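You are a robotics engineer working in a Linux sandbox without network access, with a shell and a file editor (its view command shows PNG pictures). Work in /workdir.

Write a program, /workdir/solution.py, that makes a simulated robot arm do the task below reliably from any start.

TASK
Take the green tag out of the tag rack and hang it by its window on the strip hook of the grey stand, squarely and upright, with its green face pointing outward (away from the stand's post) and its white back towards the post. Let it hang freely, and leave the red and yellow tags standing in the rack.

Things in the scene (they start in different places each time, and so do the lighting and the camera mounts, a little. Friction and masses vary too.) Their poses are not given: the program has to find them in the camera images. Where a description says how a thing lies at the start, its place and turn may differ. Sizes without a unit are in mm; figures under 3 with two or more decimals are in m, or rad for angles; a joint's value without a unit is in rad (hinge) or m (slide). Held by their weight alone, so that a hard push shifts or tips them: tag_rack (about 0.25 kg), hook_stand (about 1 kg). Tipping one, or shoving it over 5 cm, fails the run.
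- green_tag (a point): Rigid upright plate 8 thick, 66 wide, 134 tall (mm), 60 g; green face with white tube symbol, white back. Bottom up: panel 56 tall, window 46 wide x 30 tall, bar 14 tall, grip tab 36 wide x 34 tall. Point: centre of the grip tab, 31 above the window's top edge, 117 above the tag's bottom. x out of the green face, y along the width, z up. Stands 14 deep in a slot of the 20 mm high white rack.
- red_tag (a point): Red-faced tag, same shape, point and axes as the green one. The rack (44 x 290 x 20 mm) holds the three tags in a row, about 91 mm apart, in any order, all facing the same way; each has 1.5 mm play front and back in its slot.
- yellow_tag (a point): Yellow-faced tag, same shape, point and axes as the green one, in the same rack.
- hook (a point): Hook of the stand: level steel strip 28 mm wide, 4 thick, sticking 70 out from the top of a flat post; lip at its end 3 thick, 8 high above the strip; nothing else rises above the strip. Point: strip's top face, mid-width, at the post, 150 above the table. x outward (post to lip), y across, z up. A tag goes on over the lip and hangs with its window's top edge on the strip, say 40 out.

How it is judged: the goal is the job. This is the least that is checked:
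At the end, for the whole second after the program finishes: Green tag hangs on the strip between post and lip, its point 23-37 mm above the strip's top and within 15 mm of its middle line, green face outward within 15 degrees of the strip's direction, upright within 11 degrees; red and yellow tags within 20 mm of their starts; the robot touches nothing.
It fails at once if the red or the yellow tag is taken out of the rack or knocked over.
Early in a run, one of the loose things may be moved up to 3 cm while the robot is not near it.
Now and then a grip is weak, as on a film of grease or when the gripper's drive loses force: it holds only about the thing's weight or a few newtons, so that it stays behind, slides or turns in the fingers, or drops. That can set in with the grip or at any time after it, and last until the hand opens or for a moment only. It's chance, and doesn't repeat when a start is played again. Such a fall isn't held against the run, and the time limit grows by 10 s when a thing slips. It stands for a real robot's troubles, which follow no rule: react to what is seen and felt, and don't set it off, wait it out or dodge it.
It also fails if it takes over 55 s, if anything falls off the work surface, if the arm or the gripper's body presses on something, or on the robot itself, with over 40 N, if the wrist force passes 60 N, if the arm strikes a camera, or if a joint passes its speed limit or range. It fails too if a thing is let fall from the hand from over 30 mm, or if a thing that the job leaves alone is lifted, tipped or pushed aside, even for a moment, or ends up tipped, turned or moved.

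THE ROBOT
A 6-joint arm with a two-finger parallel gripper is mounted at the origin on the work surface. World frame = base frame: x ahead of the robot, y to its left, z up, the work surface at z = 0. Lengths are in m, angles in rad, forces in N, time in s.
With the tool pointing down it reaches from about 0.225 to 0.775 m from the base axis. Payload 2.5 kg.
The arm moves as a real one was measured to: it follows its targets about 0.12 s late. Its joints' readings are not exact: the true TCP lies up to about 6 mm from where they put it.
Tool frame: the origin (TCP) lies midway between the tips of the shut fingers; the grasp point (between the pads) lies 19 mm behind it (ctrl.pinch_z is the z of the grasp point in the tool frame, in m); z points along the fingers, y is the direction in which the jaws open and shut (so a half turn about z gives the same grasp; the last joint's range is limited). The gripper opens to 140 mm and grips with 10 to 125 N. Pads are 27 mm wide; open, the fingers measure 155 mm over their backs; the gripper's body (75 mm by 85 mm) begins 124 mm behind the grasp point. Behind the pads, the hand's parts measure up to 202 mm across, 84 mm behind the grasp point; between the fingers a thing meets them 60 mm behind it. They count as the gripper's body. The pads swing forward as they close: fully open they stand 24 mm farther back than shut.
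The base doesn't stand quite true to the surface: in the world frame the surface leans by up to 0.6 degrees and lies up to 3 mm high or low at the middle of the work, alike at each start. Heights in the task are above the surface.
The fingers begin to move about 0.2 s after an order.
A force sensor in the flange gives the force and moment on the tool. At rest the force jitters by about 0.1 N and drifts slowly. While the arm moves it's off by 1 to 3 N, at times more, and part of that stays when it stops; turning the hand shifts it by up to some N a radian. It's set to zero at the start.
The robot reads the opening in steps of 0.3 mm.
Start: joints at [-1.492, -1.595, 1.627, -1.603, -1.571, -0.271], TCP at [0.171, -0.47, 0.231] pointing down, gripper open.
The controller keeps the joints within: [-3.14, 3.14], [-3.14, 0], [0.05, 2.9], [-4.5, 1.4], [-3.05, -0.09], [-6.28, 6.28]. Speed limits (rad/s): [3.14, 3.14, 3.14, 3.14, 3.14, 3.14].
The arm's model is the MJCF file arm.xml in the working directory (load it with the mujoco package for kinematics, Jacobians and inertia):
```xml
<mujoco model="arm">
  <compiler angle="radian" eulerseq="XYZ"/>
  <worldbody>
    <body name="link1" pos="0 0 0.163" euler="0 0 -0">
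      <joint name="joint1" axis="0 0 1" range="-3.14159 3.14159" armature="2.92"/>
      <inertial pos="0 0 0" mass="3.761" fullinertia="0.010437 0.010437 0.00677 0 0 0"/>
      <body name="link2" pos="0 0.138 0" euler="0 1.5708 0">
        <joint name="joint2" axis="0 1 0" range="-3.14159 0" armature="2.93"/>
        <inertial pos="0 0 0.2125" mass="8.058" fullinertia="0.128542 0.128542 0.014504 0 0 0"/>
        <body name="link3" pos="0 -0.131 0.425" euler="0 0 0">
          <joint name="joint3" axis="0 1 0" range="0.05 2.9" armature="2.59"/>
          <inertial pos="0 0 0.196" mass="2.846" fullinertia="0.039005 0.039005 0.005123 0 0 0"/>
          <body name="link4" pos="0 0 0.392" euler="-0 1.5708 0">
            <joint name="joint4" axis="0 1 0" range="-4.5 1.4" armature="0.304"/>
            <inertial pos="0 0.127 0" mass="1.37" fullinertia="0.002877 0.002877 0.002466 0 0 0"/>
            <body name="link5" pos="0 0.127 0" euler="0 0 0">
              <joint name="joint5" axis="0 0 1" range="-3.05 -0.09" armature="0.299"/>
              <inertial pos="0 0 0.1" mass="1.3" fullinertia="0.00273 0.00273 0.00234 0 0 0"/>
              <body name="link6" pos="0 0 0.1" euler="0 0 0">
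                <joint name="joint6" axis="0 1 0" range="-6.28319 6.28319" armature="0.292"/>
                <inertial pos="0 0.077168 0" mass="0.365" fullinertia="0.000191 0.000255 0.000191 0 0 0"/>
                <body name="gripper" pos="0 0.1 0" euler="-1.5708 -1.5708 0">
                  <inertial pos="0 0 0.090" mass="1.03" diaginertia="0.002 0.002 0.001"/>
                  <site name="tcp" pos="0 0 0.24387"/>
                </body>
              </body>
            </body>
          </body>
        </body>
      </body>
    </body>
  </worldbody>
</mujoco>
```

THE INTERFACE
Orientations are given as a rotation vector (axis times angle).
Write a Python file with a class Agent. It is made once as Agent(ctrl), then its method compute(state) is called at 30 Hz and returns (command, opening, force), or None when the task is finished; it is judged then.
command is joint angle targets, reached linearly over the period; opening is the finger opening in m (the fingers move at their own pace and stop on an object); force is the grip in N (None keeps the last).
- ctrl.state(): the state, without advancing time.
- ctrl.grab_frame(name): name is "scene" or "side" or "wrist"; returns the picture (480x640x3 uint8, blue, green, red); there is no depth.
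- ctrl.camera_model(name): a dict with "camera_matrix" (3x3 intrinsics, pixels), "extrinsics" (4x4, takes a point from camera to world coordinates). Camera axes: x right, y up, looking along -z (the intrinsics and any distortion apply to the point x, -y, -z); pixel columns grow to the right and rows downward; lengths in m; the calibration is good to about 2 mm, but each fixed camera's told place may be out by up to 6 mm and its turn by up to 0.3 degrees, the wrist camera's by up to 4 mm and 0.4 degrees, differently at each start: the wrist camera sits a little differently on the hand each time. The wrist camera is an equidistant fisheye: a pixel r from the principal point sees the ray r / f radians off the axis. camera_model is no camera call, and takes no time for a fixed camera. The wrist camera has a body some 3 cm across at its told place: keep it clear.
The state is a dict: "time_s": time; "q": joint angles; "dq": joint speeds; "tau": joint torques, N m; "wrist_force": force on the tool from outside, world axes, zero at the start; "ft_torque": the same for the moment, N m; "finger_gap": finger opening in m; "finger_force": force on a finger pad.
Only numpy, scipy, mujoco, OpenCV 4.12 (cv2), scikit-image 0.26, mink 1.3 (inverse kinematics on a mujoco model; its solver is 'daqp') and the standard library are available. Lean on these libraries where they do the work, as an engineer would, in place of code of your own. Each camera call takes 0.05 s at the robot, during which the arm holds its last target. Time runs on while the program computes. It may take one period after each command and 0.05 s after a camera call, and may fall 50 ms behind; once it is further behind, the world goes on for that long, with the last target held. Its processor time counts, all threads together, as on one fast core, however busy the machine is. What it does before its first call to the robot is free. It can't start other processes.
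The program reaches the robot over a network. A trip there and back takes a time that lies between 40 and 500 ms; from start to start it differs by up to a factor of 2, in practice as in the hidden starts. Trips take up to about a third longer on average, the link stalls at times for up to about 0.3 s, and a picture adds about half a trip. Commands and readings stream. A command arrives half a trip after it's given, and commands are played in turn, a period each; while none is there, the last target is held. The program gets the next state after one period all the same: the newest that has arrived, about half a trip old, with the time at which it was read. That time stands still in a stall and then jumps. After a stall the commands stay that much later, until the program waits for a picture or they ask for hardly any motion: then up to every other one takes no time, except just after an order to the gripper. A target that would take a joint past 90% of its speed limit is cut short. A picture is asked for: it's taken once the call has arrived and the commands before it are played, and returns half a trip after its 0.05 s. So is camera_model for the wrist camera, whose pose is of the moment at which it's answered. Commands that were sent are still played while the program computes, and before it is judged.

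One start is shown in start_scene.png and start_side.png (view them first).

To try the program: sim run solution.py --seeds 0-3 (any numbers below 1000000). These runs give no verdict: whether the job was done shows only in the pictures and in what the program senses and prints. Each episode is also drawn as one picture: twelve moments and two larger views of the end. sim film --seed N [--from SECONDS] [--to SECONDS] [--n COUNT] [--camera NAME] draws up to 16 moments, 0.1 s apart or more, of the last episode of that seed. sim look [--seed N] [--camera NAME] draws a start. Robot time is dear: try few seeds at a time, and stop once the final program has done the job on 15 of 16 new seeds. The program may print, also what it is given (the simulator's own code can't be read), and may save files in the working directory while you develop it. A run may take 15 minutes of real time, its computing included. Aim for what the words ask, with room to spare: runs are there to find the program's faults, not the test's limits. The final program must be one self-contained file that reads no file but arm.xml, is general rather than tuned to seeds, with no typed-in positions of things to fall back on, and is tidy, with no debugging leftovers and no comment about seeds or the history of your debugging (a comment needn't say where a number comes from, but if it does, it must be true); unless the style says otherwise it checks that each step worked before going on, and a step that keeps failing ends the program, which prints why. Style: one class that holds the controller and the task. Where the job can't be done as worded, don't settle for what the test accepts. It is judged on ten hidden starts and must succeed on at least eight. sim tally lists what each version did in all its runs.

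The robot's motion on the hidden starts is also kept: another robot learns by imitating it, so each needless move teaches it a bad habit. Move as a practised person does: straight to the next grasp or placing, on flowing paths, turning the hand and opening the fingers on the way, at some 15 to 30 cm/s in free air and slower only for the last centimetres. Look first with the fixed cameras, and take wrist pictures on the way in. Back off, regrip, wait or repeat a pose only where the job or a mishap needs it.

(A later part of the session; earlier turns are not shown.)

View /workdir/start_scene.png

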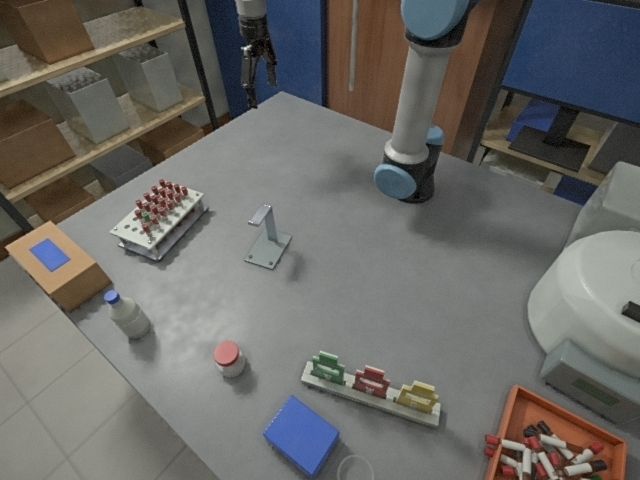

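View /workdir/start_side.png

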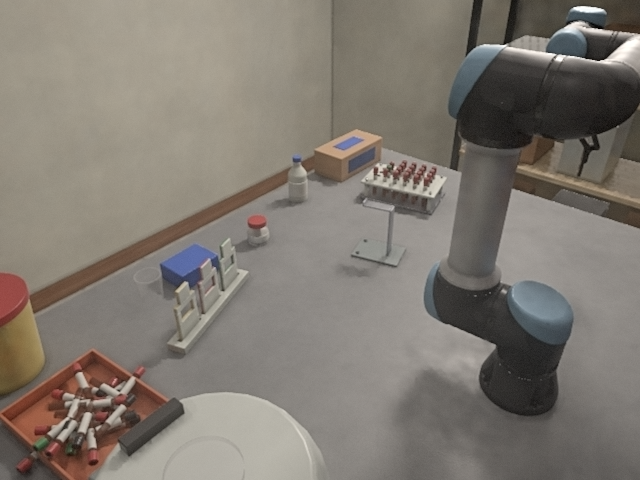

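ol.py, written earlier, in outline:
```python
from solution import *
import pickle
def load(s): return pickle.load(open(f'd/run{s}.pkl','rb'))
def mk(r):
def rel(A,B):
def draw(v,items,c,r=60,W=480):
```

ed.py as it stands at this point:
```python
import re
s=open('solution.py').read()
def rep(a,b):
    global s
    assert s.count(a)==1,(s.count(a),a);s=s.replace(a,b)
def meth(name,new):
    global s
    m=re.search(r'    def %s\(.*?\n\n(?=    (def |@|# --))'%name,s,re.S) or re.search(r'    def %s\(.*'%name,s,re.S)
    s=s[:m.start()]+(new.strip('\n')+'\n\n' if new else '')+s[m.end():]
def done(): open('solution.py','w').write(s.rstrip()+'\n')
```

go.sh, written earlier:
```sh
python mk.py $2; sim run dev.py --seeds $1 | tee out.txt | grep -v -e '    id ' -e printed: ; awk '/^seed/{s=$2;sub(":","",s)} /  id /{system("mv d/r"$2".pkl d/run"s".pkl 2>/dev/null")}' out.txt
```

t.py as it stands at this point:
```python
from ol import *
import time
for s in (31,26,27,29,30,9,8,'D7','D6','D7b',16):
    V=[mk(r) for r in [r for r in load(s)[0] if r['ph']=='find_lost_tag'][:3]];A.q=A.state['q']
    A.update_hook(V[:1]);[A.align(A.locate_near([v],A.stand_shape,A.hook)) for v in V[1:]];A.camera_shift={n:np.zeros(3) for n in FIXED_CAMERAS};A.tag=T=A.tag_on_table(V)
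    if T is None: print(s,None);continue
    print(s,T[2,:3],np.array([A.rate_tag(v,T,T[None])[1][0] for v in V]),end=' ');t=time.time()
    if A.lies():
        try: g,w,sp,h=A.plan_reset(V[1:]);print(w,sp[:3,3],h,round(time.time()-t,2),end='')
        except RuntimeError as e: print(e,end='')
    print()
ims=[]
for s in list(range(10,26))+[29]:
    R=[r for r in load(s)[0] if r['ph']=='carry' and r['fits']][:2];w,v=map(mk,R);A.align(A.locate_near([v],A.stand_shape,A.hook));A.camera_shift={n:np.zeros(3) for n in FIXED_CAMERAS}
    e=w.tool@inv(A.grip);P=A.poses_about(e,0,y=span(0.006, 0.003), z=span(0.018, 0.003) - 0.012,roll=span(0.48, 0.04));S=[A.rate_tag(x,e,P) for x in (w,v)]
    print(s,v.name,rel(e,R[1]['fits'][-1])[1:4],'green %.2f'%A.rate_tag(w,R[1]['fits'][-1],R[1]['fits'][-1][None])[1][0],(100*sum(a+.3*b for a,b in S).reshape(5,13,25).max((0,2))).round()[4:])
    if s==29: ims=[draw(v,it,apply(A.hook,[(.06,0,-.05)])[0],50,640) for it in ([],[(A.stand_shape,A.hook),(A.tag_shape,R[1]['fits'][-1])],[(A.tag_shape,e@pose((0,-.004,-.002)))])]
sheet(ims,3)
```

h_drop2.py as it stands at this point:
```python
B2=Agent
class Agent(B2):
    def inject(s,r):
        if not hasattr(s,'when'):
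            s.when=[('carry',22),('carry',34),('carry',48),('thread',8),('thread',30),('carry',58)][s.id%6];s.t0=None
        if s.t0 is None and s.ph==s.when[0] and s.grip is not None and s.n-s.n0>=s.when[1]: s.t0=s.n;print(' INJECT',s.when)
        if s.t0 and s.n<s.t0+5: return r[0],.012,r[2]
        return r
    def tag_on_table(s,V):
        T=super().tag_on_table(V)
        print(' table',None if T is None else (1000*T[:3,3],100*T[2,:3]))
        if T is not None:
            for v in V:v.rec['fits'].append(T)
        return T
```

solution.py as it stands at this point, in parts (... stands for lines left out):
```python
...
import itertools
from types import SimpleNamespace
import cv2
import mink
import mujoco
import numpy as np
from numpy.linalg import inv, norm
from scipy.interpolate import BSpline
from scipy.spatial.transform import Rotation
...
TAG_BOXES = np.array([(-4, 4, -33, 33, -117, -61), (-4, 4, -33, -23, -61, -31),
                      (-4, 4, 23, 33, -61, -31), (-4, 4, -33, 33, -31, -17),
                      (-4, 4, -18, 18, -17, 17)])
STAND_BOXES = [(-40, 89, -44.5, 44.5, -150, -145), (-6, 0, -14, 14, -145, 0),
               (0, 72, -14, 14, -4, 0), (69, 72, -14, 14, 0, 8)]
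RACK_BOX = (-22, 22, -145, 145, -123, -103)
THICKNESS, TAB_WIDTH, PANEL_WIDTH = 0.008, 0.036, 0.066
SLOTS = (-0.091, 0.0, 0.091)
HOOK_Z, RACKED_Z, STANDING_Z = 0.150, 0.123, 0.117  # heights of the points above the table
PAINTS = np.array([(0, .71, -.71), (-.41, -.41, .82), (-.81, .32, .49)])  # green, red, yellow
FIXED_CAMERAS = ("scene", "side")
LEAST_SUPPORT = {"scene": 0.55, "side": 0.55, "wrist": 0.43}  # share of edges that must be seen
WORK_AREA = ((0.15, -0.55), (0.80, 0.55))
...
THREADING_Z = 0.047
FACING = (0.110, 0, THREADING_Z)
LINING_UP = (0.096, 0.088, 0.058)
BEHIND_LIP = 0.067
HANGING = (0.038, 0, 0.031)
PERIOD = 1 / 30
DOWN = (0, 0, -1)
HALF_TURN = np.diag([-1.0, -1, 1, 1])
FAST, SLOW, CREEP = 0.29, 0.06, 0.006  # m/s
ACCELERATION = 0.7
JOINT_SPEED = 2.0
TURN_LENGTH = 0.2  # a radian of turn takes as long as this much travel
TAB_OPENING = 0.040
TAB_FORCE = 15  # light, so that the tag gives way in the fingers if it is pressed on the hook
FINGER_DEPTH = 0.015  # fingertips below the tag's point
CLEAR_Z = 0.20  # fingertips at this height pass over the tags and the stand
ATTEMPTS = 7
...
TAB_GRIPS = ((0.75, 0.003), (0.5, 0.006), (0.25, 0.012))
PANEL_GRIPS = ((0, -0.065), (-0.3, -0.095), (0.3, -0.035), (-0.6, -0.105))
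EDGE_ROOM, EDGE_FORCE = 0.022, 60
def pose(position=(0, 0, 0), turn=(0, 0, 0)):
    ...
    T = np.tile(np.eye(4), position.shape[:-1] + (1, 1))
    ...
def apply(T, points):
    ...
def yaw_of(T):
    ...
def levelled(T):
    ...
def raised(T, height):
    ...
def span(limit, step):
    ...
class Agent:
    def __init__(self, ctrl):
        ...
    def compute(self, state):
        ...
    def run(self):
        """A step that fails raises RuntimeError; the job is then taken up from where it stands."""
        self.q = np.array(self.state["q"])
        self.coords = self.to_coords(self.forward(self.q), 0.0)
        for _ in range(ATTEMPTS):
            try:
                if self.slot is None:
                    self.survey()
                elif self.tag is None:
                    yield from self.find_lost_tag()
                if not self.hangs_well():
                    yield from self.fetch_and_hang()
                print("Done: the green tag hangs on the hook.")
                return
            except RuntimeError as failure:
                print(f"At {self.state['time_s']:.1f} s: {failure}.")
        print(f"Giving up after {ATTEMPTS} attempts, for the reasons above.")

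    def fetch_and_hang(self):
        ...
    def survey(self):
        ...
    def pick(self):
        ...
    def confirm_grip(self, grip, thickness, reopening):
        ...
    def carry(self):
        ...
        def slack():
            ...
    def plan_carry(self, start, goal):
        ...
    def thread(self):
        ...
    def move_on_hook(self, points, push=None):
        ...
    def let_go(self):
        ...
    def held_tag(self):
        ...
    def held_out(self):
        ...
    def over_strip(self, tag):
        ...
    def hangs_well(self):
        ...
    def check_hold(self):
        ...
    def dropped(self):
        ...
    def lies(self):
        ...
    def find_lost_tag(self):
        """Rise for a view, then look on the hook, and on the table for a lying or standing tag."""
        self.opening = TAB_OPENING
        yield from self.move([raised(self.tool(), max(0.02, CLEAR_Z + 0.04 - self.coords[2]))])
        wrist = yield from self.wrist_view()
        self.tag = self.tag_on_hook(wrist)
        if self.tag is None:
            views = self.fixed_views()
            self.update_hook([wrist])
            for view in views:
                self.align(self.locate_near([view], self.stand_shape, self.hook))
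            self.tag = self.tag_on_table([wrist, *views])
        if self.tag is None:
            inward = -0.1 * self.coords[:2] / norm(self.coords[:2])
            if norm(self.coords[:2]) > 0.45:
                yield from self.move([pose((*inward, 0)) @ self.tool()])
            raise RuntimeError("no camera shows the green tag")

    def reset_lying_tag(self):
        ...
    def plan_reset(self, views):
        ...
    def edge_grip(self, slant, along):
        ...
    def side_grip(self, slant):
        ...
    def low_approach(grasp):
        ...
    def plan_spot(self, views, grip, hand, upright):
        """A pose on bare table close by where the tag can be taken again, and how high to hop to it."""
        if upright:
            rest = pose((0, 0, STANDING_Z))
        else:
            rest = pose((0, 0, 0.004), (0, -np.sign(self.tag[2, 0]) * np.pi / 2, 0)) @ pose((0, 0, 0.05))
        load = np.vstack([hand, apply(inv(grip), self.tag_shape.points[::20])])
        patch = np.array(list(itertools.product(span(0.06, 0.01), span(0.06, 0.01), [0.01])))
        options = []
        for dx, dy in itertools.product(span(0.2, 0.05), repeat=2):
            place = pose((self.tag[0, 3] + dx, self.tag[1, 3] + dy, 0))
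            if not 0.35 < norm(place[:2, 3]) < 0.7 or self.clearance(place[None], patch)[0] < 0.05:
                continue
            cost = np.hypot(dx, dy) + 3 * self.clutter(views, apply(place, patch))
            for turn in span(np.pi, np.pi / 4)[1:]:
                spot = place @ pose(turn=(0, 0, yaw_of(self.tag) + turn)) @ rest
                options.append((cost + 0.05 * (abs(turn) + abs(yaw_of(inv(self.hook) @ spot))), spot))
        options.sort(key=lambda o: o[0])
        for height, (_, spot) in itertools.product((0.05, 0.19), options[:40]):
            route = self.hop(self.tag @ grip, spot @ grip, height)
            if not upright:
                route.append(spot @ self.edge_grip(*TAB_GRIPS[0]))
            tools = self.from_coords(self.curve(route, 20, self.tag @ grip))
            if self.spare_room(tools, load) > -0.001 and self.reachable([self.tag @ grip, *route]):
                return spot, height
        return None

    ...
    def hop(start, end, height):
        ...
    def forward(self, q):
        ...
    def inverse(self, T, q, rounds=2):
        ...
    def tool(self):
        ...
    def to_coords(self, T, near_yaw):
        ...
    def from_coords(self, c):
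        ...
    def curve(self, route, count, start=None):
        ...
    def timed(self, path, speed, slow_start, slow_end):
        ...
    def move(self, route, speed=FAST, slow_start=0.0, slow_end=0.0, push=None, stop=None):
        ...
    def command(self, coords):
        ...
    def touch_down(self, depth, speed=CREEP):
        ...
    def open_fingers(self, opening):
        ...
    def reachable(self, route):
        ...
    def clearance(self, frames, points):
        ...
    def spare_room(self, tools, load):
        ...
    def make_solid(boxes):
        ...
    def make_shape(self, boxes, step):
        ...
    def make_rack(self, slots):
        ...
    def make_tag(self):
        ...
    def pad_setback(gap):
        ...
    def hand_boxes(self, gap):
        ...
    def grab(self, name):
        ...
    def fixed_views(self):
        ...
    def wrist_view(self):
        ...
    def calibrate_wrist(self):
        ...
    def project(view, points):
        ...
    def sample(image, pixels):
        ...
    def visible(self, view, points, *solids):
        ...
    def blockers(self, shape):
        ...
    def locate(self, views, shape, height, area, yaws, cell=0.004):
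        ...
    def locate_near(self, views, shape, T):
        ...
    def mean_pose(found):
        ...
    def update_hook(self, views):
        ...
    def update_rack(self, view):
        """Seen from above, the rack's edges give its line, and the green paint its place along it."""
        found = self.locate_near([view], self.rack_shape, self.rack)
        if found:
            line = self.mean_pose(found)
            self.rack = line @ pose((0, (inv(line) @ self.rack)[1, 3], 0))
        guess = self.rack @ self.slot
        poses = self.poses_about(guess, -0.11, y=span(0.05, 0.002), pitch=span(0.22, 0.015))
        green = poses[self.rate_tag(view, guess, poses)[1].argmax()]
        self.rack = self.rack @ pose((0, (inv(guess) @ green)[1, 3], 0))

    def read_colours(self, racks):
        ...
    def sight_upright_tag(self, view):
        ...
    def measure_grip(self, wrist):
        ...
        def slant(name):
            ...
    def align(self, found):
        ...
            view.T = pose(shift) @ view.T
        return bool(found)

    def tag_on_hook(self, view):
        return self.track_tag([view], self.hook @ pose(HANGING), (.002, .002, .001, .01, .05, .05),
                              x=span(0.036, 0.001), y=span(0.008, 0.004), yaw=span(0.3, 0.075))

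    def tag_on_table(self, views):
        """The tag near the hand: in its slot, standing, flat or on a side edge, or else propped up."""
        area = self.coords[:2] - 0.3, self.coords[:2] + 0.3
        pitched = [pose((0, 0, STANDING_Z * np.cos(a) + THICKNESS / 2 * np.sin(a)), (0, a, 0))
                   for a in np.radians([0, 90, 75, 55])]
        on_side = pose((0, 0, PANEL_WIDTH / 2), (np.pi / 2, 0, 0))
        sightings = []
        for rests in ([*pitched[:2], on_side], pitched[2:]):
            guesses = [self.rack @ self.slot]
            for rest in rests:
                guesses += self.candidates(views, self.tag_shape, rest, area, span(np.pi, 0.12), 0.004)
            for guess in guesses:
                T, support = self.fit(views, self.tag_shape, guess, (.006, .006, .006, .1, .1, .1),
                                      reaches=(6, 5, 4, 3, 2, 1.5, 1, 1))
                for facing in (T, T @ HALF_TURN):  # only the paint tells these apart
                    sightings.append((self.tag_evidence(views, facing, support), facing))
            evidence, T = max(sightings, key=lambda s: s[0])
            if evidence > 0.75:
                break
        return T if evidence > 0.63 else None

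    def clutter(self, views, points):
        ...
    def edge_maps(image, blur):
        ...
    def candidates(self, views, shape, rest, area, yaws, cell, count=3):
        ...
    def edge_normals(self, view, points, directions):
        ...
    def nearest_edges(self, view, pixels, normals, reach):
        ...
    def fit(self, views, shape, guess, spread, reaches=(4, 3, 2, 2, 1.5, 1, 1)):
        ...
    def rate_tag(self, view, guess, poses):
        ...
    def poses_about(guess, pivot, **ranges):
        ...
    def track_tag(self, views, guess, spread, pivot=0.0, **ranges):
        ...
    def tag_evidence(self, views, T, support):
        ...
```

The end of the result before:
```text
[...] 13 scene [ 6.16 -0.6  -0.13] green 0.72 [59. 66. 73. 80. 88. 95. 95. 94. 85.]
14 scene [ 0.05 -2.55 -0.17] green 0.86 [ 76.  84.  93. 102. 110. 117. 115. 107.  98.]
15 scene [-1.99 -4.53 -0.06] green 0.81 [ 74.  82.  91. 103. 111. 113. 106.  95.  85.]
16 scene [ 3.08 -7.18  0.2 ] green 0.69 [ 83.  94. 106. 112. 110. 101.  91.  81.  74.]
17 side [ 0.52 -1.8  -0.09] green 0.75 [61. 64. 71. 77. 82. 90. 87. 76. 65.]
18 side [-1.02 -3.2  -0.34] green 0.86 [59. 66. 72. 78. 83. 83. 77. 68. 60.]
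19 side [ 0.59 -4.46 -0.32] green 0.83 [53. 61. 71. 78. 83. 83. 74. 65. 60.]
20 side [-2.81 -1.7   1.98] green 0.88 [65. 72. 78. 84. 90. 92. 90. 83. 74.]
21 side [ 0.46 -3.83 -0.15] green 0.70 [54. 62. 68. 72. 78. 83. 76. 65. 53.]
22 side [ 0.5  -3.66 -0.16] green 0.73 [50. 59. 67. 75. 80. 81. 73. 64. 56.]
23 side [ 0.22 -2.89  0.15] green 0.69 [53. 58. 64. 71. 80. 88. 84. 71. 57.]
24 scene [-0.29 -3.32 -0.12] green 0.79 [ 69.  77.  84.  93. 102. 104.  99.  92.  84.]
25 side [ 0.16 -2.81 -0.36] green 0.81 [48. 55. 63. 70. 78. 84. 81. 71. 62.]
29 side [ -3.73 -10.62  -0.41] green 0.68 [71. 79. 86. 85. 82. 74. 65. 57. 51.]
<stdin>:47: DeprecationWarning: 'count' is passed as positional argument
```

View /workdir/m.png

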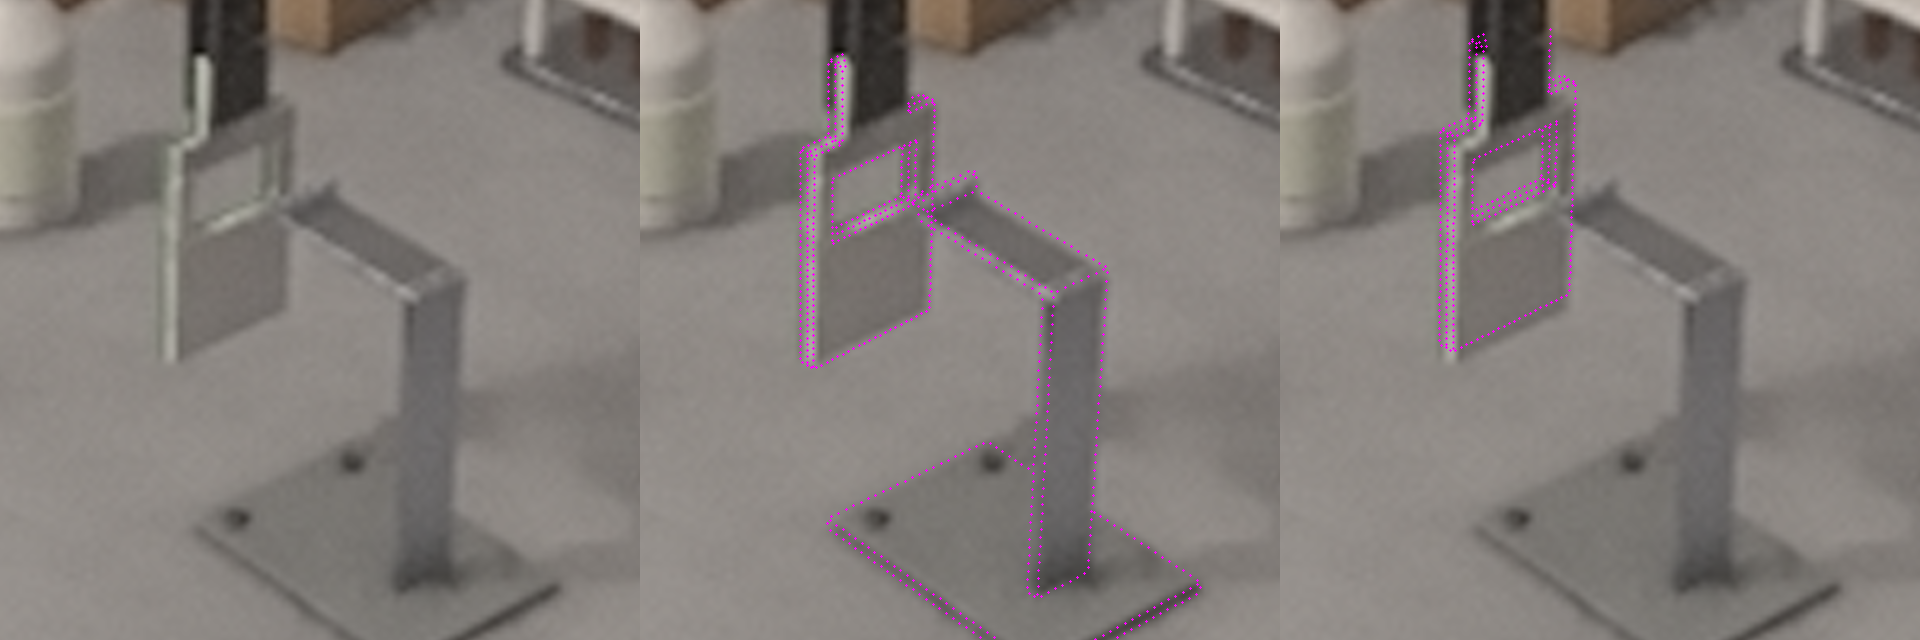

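```bash
cd /workdir; cat > t.py <<'E'
from ol import *
def prep(s):
    V=[mk(r) for r in [r for r in load(s)[0] if r['ph']=='find_lost_tag'][:3]];A.q=A.state['q']
    A.update_hook(V[:1]);[A.align(A.locate_near([v],A.stand_shape,A.hook)) for v in V[1:]];A.camera_shift={n:np.zeros(3) for n in FIXED_CAMERAS};A.tag=A.tag_on_table(V);return V
V=prep(26);hand=A.make_shape(A.hand_boxes(.088),.02).points
for g in PANEL_GRIPS:
    G=A.tag@A.edge_grip(*g);route=[*A.low_approach(G),G];print(g,(1000*A.clearance(A.from_coords(A.curve(route,24)),hand)).round(),A.reachable(route))
V=prep(16)
T,s=A.fit(V,A.tag_shape,A.rack@A.slot,(.006,.006,.006,.1,.1,.1),reaches=(6,5,4,3,2,1.5,1,1));print(rel(A.rack@A.slot,T),s,[A.rate_tag(v,T,T[None])[1] for v in V])
E
python t.py
```

```text
(0, -0.065) [108. 108. 110. 114. 123. 132. 124. 117. 110. 105. 101. 100.  99.  99.  99.  99.  98.  96.  93.  92.  91.  85.  80.  77.] True
(-0.3, -0.095) [108. 103. 100.  99. 105. 111. 100.  90.  82.  75.  71.  67.  65.  61.  58.  55.  50.  46.  43.  43.  41.  29.  19.  16.] True
(0.3, -0.035) [108. 112. 121. 132. 144. 154. 150. 146. 141. 136. 133. 131. 131. 131. 131. 131. 131. 130. 129. 126. 118. 111. 105. 101.] False
(-0.6, -0.105) [108. 100.  92.  88.  91.  97.  83.  71.  60.  52.  45.  39.  32.  26.  21.  16.  13.   5.   4.   7.   7.   5.   2.   3.] True
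[ 0.03 -2.71 -2.66 -0.7  -1.26 -5.23] 0.651553117183211 [array([-0.61]), array([0.46]), array([0.09])]
```

```bash
cd /workdir; python - <<'E'
from ed import *
rep('''        sightings = []
        for rests in ([*pitched[:2], on_side], pitched[2:]):
            guesses = [self.rack @ self.slot]
''','''        guesses, sightings = [self.rack @ self.slot], []
        # The second round leaves out the wrist view, which may disagree a little with the others.
        for rests, views in (([*pitched[:2], on_side], [wrist, *fixed]), (pitched[2:], fixed)):
''')
rep("def tag_on_table(self, views):","def tag_on_table(self, wrist, fixed):")
rep("self.tag_on_table([wrist, *views])","self.tag_on_table(wrist, views)")
rep("product(span(0.2, 0.05), repeat=2)","product(span(0.35, 0.05), repeat=2)")
rep('''            cost = np.hypot(dx, dy) + 3 *''','''            onward = norm((self.hook @ pose(FACING) - place)[:2, 3])
            cost = np.hypot(dx, dy) + 0.7 * onward + 3 *''')
done()
E
sed -i 's/def tag_on_table(s,V):/def tag_on_table(s,w,F):/; s/T=super().tag_on_table(V)/V=[w,*F];T=super().tag_on_table(w,F)/' h_drop2.py h_drop.py
cat > t.py <<'E'
from ol import *
import time
for s in (26,16,31):
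    V=[mk(r) for r in [r for r in load(s)[0] if r['ph']=='find_lost_tag'][:3]];A.q=A.state['q']
    A.update_hook(V[:1]);[A.align(A.locate_near([v],A.stand_shape,A.hook)) for v in V[1:]];A.camera_shift={n:np.zeros(3) for n in FIXED_CAMERAS};A.tag=A.tag_on_table(V[0],V[1:])
    t=time.time();print(s,rel(A.rack@A.slot,A.tag))
    if A.lies(): g,w,sp,h=A.plan_reset(V[1:]);print(w,sp[:3,3],h,time.time()-t)
E
python t.py && for s in 26 28 31; do bash go.sh $s h_drop2.py | grep -v -e near -e calibrate | sed 's/(forces smoothed.*limit)//'; done
```

```text
26 [ 187.98  -66.85 -120.8     6.76   89.82   -6.83]
0.066 [0.54 0.03 0.  ] 0.19 0.2853724956512451
Traceback (most recent call last):
  File "/workdir/t.py", line 6, in <module>
    t=time.time();print(s,rel(A.rack@A.slot,A.tag))
                          ~~~^^^^^^^^^^^^^^^^^^^^^
  File "/workdir/ol.py", line 13, in rel
    D=inv(A)@B;return np.r_[1000*D[:3,3],np.degrees(Rotation.from_matrix(D[:3,:3]).as_rotvec())]
      ~~~~~~^~
ValueError: matmul: Input operand 1 does not have enough dimensions (has 0, gufunc core with signature (n?,k),(k,m?)->(n?,m?) requires 1)
```

```bash
cd /workdir; cat > t.py <<'E'
from ol import *
ev=A.tag_evidence
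def e2(V,T,s):
    r=ev(V,T,s)
    if norm(rel(A.rack@A.slot,T)[:3])<30: print(len(V),rel(A.rack@A.slot,T),'%.2f %.2f'%(s,r),np.array([A.rate_tag(v,T,T[None])[1][0] for v in V]))
    return r
A.tag_evidence=e2
V=[mk(r) for r in [r for r in load(16)[0] if r['ph']=='find_lost_tag'][:3]]
print(A.update_hook(V[:1]),[A.align(A.locate_near([v],A.stand_shape,A.hook)) for v in V[1:]]);print(A.tag_on_table(V[0],V[1:]))
E
python t.py; grep -n -A24 'def tag_on_table' solution.py
```

```text
False [True, True]
3 [ 0.03 -2.71 -2.66 -0.7  -1.26 -5.23] 0.65 0.00 [-0.61  0.46  0.09]
3 [  0.03  -2.71  -2.66  -1.92   1.06 174.76] 0.65 0.00 [ 0.61 -0.45 -0.09]
3 [ -0.61  -3.69  -2.96  -2.86  -0.23 175.3 ] 0.66 0.00 [ 0.67 -0.47 -0.08]
3 [-0.61 -3.69 -2.96  0.15 -1.87 -4.68] 0.66 0.00 [-0.68  0.47  0.08]
3 [-0.54 -3.68 -2.96  0.08 -1.77 -4.87] 0.66 0.00 [-0.67  0.47  0.08]
3 [ -0.54  -3.68  -2.96  -2.71  -0.12 175.11] 0.66 0.00 [ 0.66 -0.46 -0.08]
2 [ 2.8  -3.21 -3.82 -0.18  0.07 -2.33] 0.74 0.00 [0.15 0.12]
2 [  2.8   -3.21  -3.82   0.1    0.28 177.67] 0.74 0.00 [-0.14 -0.12]
2 [  2.39  -3.26  -4.4   -0.39   0.83 176.86] 0.74 0.00 [-0.16 -0.12]
2 [ 2.39 -3.26 -4.4  -0.54 -0.25 -3.14] 0.74 0.00 [0.17 0.12]
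2 [ 2.34 -3.25 -4.36 -0.55 -0.26 -3.3 ] 0.74 0.00 [0.18 0.12]
2 [  2.34  -3.25  -4.36  -0.4    0.84 176.69] 0.74 0.00 [-0.17 -0.12]
None
821:    def tag_on_table(self, wrist, fixed):
822-        """The tag near the hand: in its slot, standing, flat or on a side edge, or else propped up."""
823-        area = self.coords[:2] - 0.3, self.coords[:2] + 0.3
824-        pitched = [pose((0, 0, STANDING_Z * np.cos(a) + THICKNESS / 2 * np.sin(a)), (0, a, 0))
825-                   for a in np.radians([0, 90, 75, 55])]
826-        on_side = pose((0, 0, PANEL_WIDTH / 2), (np.pi / 2, 0, 0))
827-        guesses, sightings = [self.rack @ self.slot], []
828-        # The second round leaves out the wrist view, which may disagree a little with the others.
829-        for rests, views in (([*pitched[:2], on_side], [wrist, *fixed]), (pitched[2:], fixed)):
830-            for rest in rests:
831-                guesses += self.candidates(views, self.tag_shape, rest, area, span(np.pi, 0.12), 0.004)
832-            for guess in guesses:
833-                T, support = self.fit(views, self.tag_shape, guess, (.006, .006, .006, .1, .1, .1),
834-                                      reaches=(6, 5, 4, 3, 2, 1.5, 1, 1))
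835-                for facing in (T, T @ HALF_TURN):  # only the paint tells these apart
836-                    sightings.append((self.tag_evidence(views, facing, support), facing))
837-            evidence, T = max(sightings, key=lambda s: s[0])
838-            if evidence > 0.75:
839-                break
840-        return T if evidence > 0.63 else None
841-
842-    def clutter(self, views, points):
843-        """The share of the low points that no view shows against bare table."""
844-        points = points[points[:, 2] < 0.15]
845-        busy = np.ones(len(points))
```

```bash
cd /workdir; python - <<'E'
from ed import *
rep('''        if self.tag is None:
            inward =''','''        if self.tag is None and norm((self.rack @ self.slot)[:2, 3] - self.coords[:2]) < 0.15:
            self.tag = self.rack @ self.slot  # the look from above will tell whether it is there
        if self.tag is None:
            inward =''')
rep('''        green = poses[self.rate_tag(view, guess, poses)[1].argmax()]
        self.rack = self.rack @ pose((0, (inv(guess) @ green)[1, 3], 0))
''','''        green = self.rate_tag(view, guess, poses)[1]
        if green.max() > 0.3:
            self.rack = self.rack @ pose((0, (inv(guess) @ poses[green.argmax()])[1, 3], 0))
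''')
done()
E
for s in 26 28 31; do bash go.sh $s h_drop2.py | grep -v -e near -e calibrate | sed 's/(forces smoothed.*limit)//'; done
```

```text
seed 26: ran (55.43 s, 3.27 s of it while the program computed)
  peaks : {'wrist_N': 21.51, 'joint_speed': 0.52}
     tag 5.6 sight_upright_tag 1 [-0.1 -0.5  0.   0.   0.5  0.2] sup 0.59 green 0.77 cpu 0.04 True
     INJECT ('carry', 34)
    At 9.7 s: the tag slipped out of the fingers.
     tag 10.7 tag_on_hook 1 [-22.7  -8.5   0.   -0.1   0.2  17.2] sup 0.61 green 0.00 cpu 0.05 False
     table (array([681. , 378.5,   2.1]), array([-100. ,   -0.5,   -0.4]))
     tag 16.1 reset_lying_tag 1 [-0.8  0.5  5.8  0.4  0.3 -0.2] sup 0.80 green 0.03 cpu 0.05 True
     contact touch_down 19.3083 [627.2 353.5  -7.5]
     contact touch_down 25.8 [417.   83.4  -2.1]
     tag 30.6 reset_lying_tag 1 [-0.6 -0.1 -1.  -0.3 -0.2 -0.8] sup 0.75 green 0.02 cpu 0.07 True
     contact touch_down 33.8917 [469.1  65.2   7.8]
     tag 37.8 reset_lying_tag 1 [ 0.5  0.3 -1.3  0.1 -0.2  0. ] sup 0.73 green 0.05 cpu 0.06 True
     contact touch_down 40.15 [422.2 -91.3 109.3]
     tag 43.6 sight_upright_tag 1 [-2.3  2.3 -0.   0.  -0.1  1.8] sup 0.57 green 0.82 cpu 0.12 True
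     tag 48.6 measure_grip 2 [ 0.  -0.7 -3.3 -1.7 -0.  -0.1] sup 0.73 green 0.78 cpu 0.12 True
     contact touch_down 51.9917 [628.  -89.9 164.3]
     tag 53.8 tag_on_hook 1 [-0.1  0.1  0.   0.   0.3  1. ] sup 0.69 green 0.84 cpu 0.15 True
    Done: the green tag hangs on the hook.
seed 26 drawn, picture: /workdir/pics/film_72_26.png
1 run
seed 28: ran (16.13 s, 1.18 s of it while the program computed)
  peaks : {'wrist_N': 14.0, 'joint_speed': 0.33}
     tag 5.1 sight_upright_tag 1 [ 0.1  0.4 -0.   0.   1.   0.1] sup 0.71 green 0.77 cpu 0.04 True
     tag 10.7 measure_grip 2 [ 0.   0.3 -3.5 -1.8 -0.  -0. ] sup 0.75 green 0.88 cpu 0.14 True
     contact touch_down 13.2 [ 542.7 -177.1  168.6]
     tag 14.7 tag_on_hook 1 [-0.2 -0.3 -0.  -0.   0.  -0.2] sup 0.69 green 0.80 cpu 0.11 True
    Done: the green tag hangs on the hook.
seed 28 drawn, picture: /workdir/pics/film_73_28.png
1 run
seed 31: ran (40.69 s, 2.9 s of it while the program computed)
  peaks : {'wrist_N': 21.66, 'joint_speed': 0.59}
     tag 5.5 sight_upright_tag 1 [ 0.6  0.  -0.   0.   1.3  0.1] sup 0.60 green 0.78 cpu 0.04 True
     INJECT ('carry', 58)
    At 10.5 s: the tag slipped out of the fingers.
     tag 11.8 tag_on_hook 1 [34.1 -8.2 -0.  -0.1  0.6 12.4] sup 0.21 green 0.00 cpu 0.16 False
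     table (array([443.1, -22.7,   4.8]), array([99.8,  6.1, -0.1]))
     tag 17.7 reset_lying_tag 1 [ 0.7 -4.1 -0.4 -0.5  0.   0.5] sup 0.64 green 0.93 cpu 0.07 True
     contact touch_down 21.2333 [453.3 -21.8   8.1]
     tag 25.2 reset_lying_tag 1 [-0.5 -1.5 -2.4  0.8  1.4  0.9] sup 0.61 green 0.86 cpu 0.06 True
     contact touch_down 27.125 [ 597.7 -118.6  113. ]
     tag 30.6 sight_upright_tag 1 [-0.7 -2.2  0.   0.  -0.1  2.5] sup 0.58 green 0.74 cpu 0.13 True
     tag 34.8 measure_grip 2 [-0.2  0.1 -2.7  0.2  0.1 -0.1] sup 0.73 green 0.77 cpu 0.14 True
     contact touch_down 37.5 [ 474.6 -162.4  167.2]
     tag 39.2 tag_on_hook 1 [-0.4  0.1  0.  -0.   0.8  0.1] sup 0.65 green 0.76 cpu 0.11 True
    Done: the green tag hangs on the hook.
seed 31 drawn, picture: /workdir/pics/film_74_31.png
1 run
```

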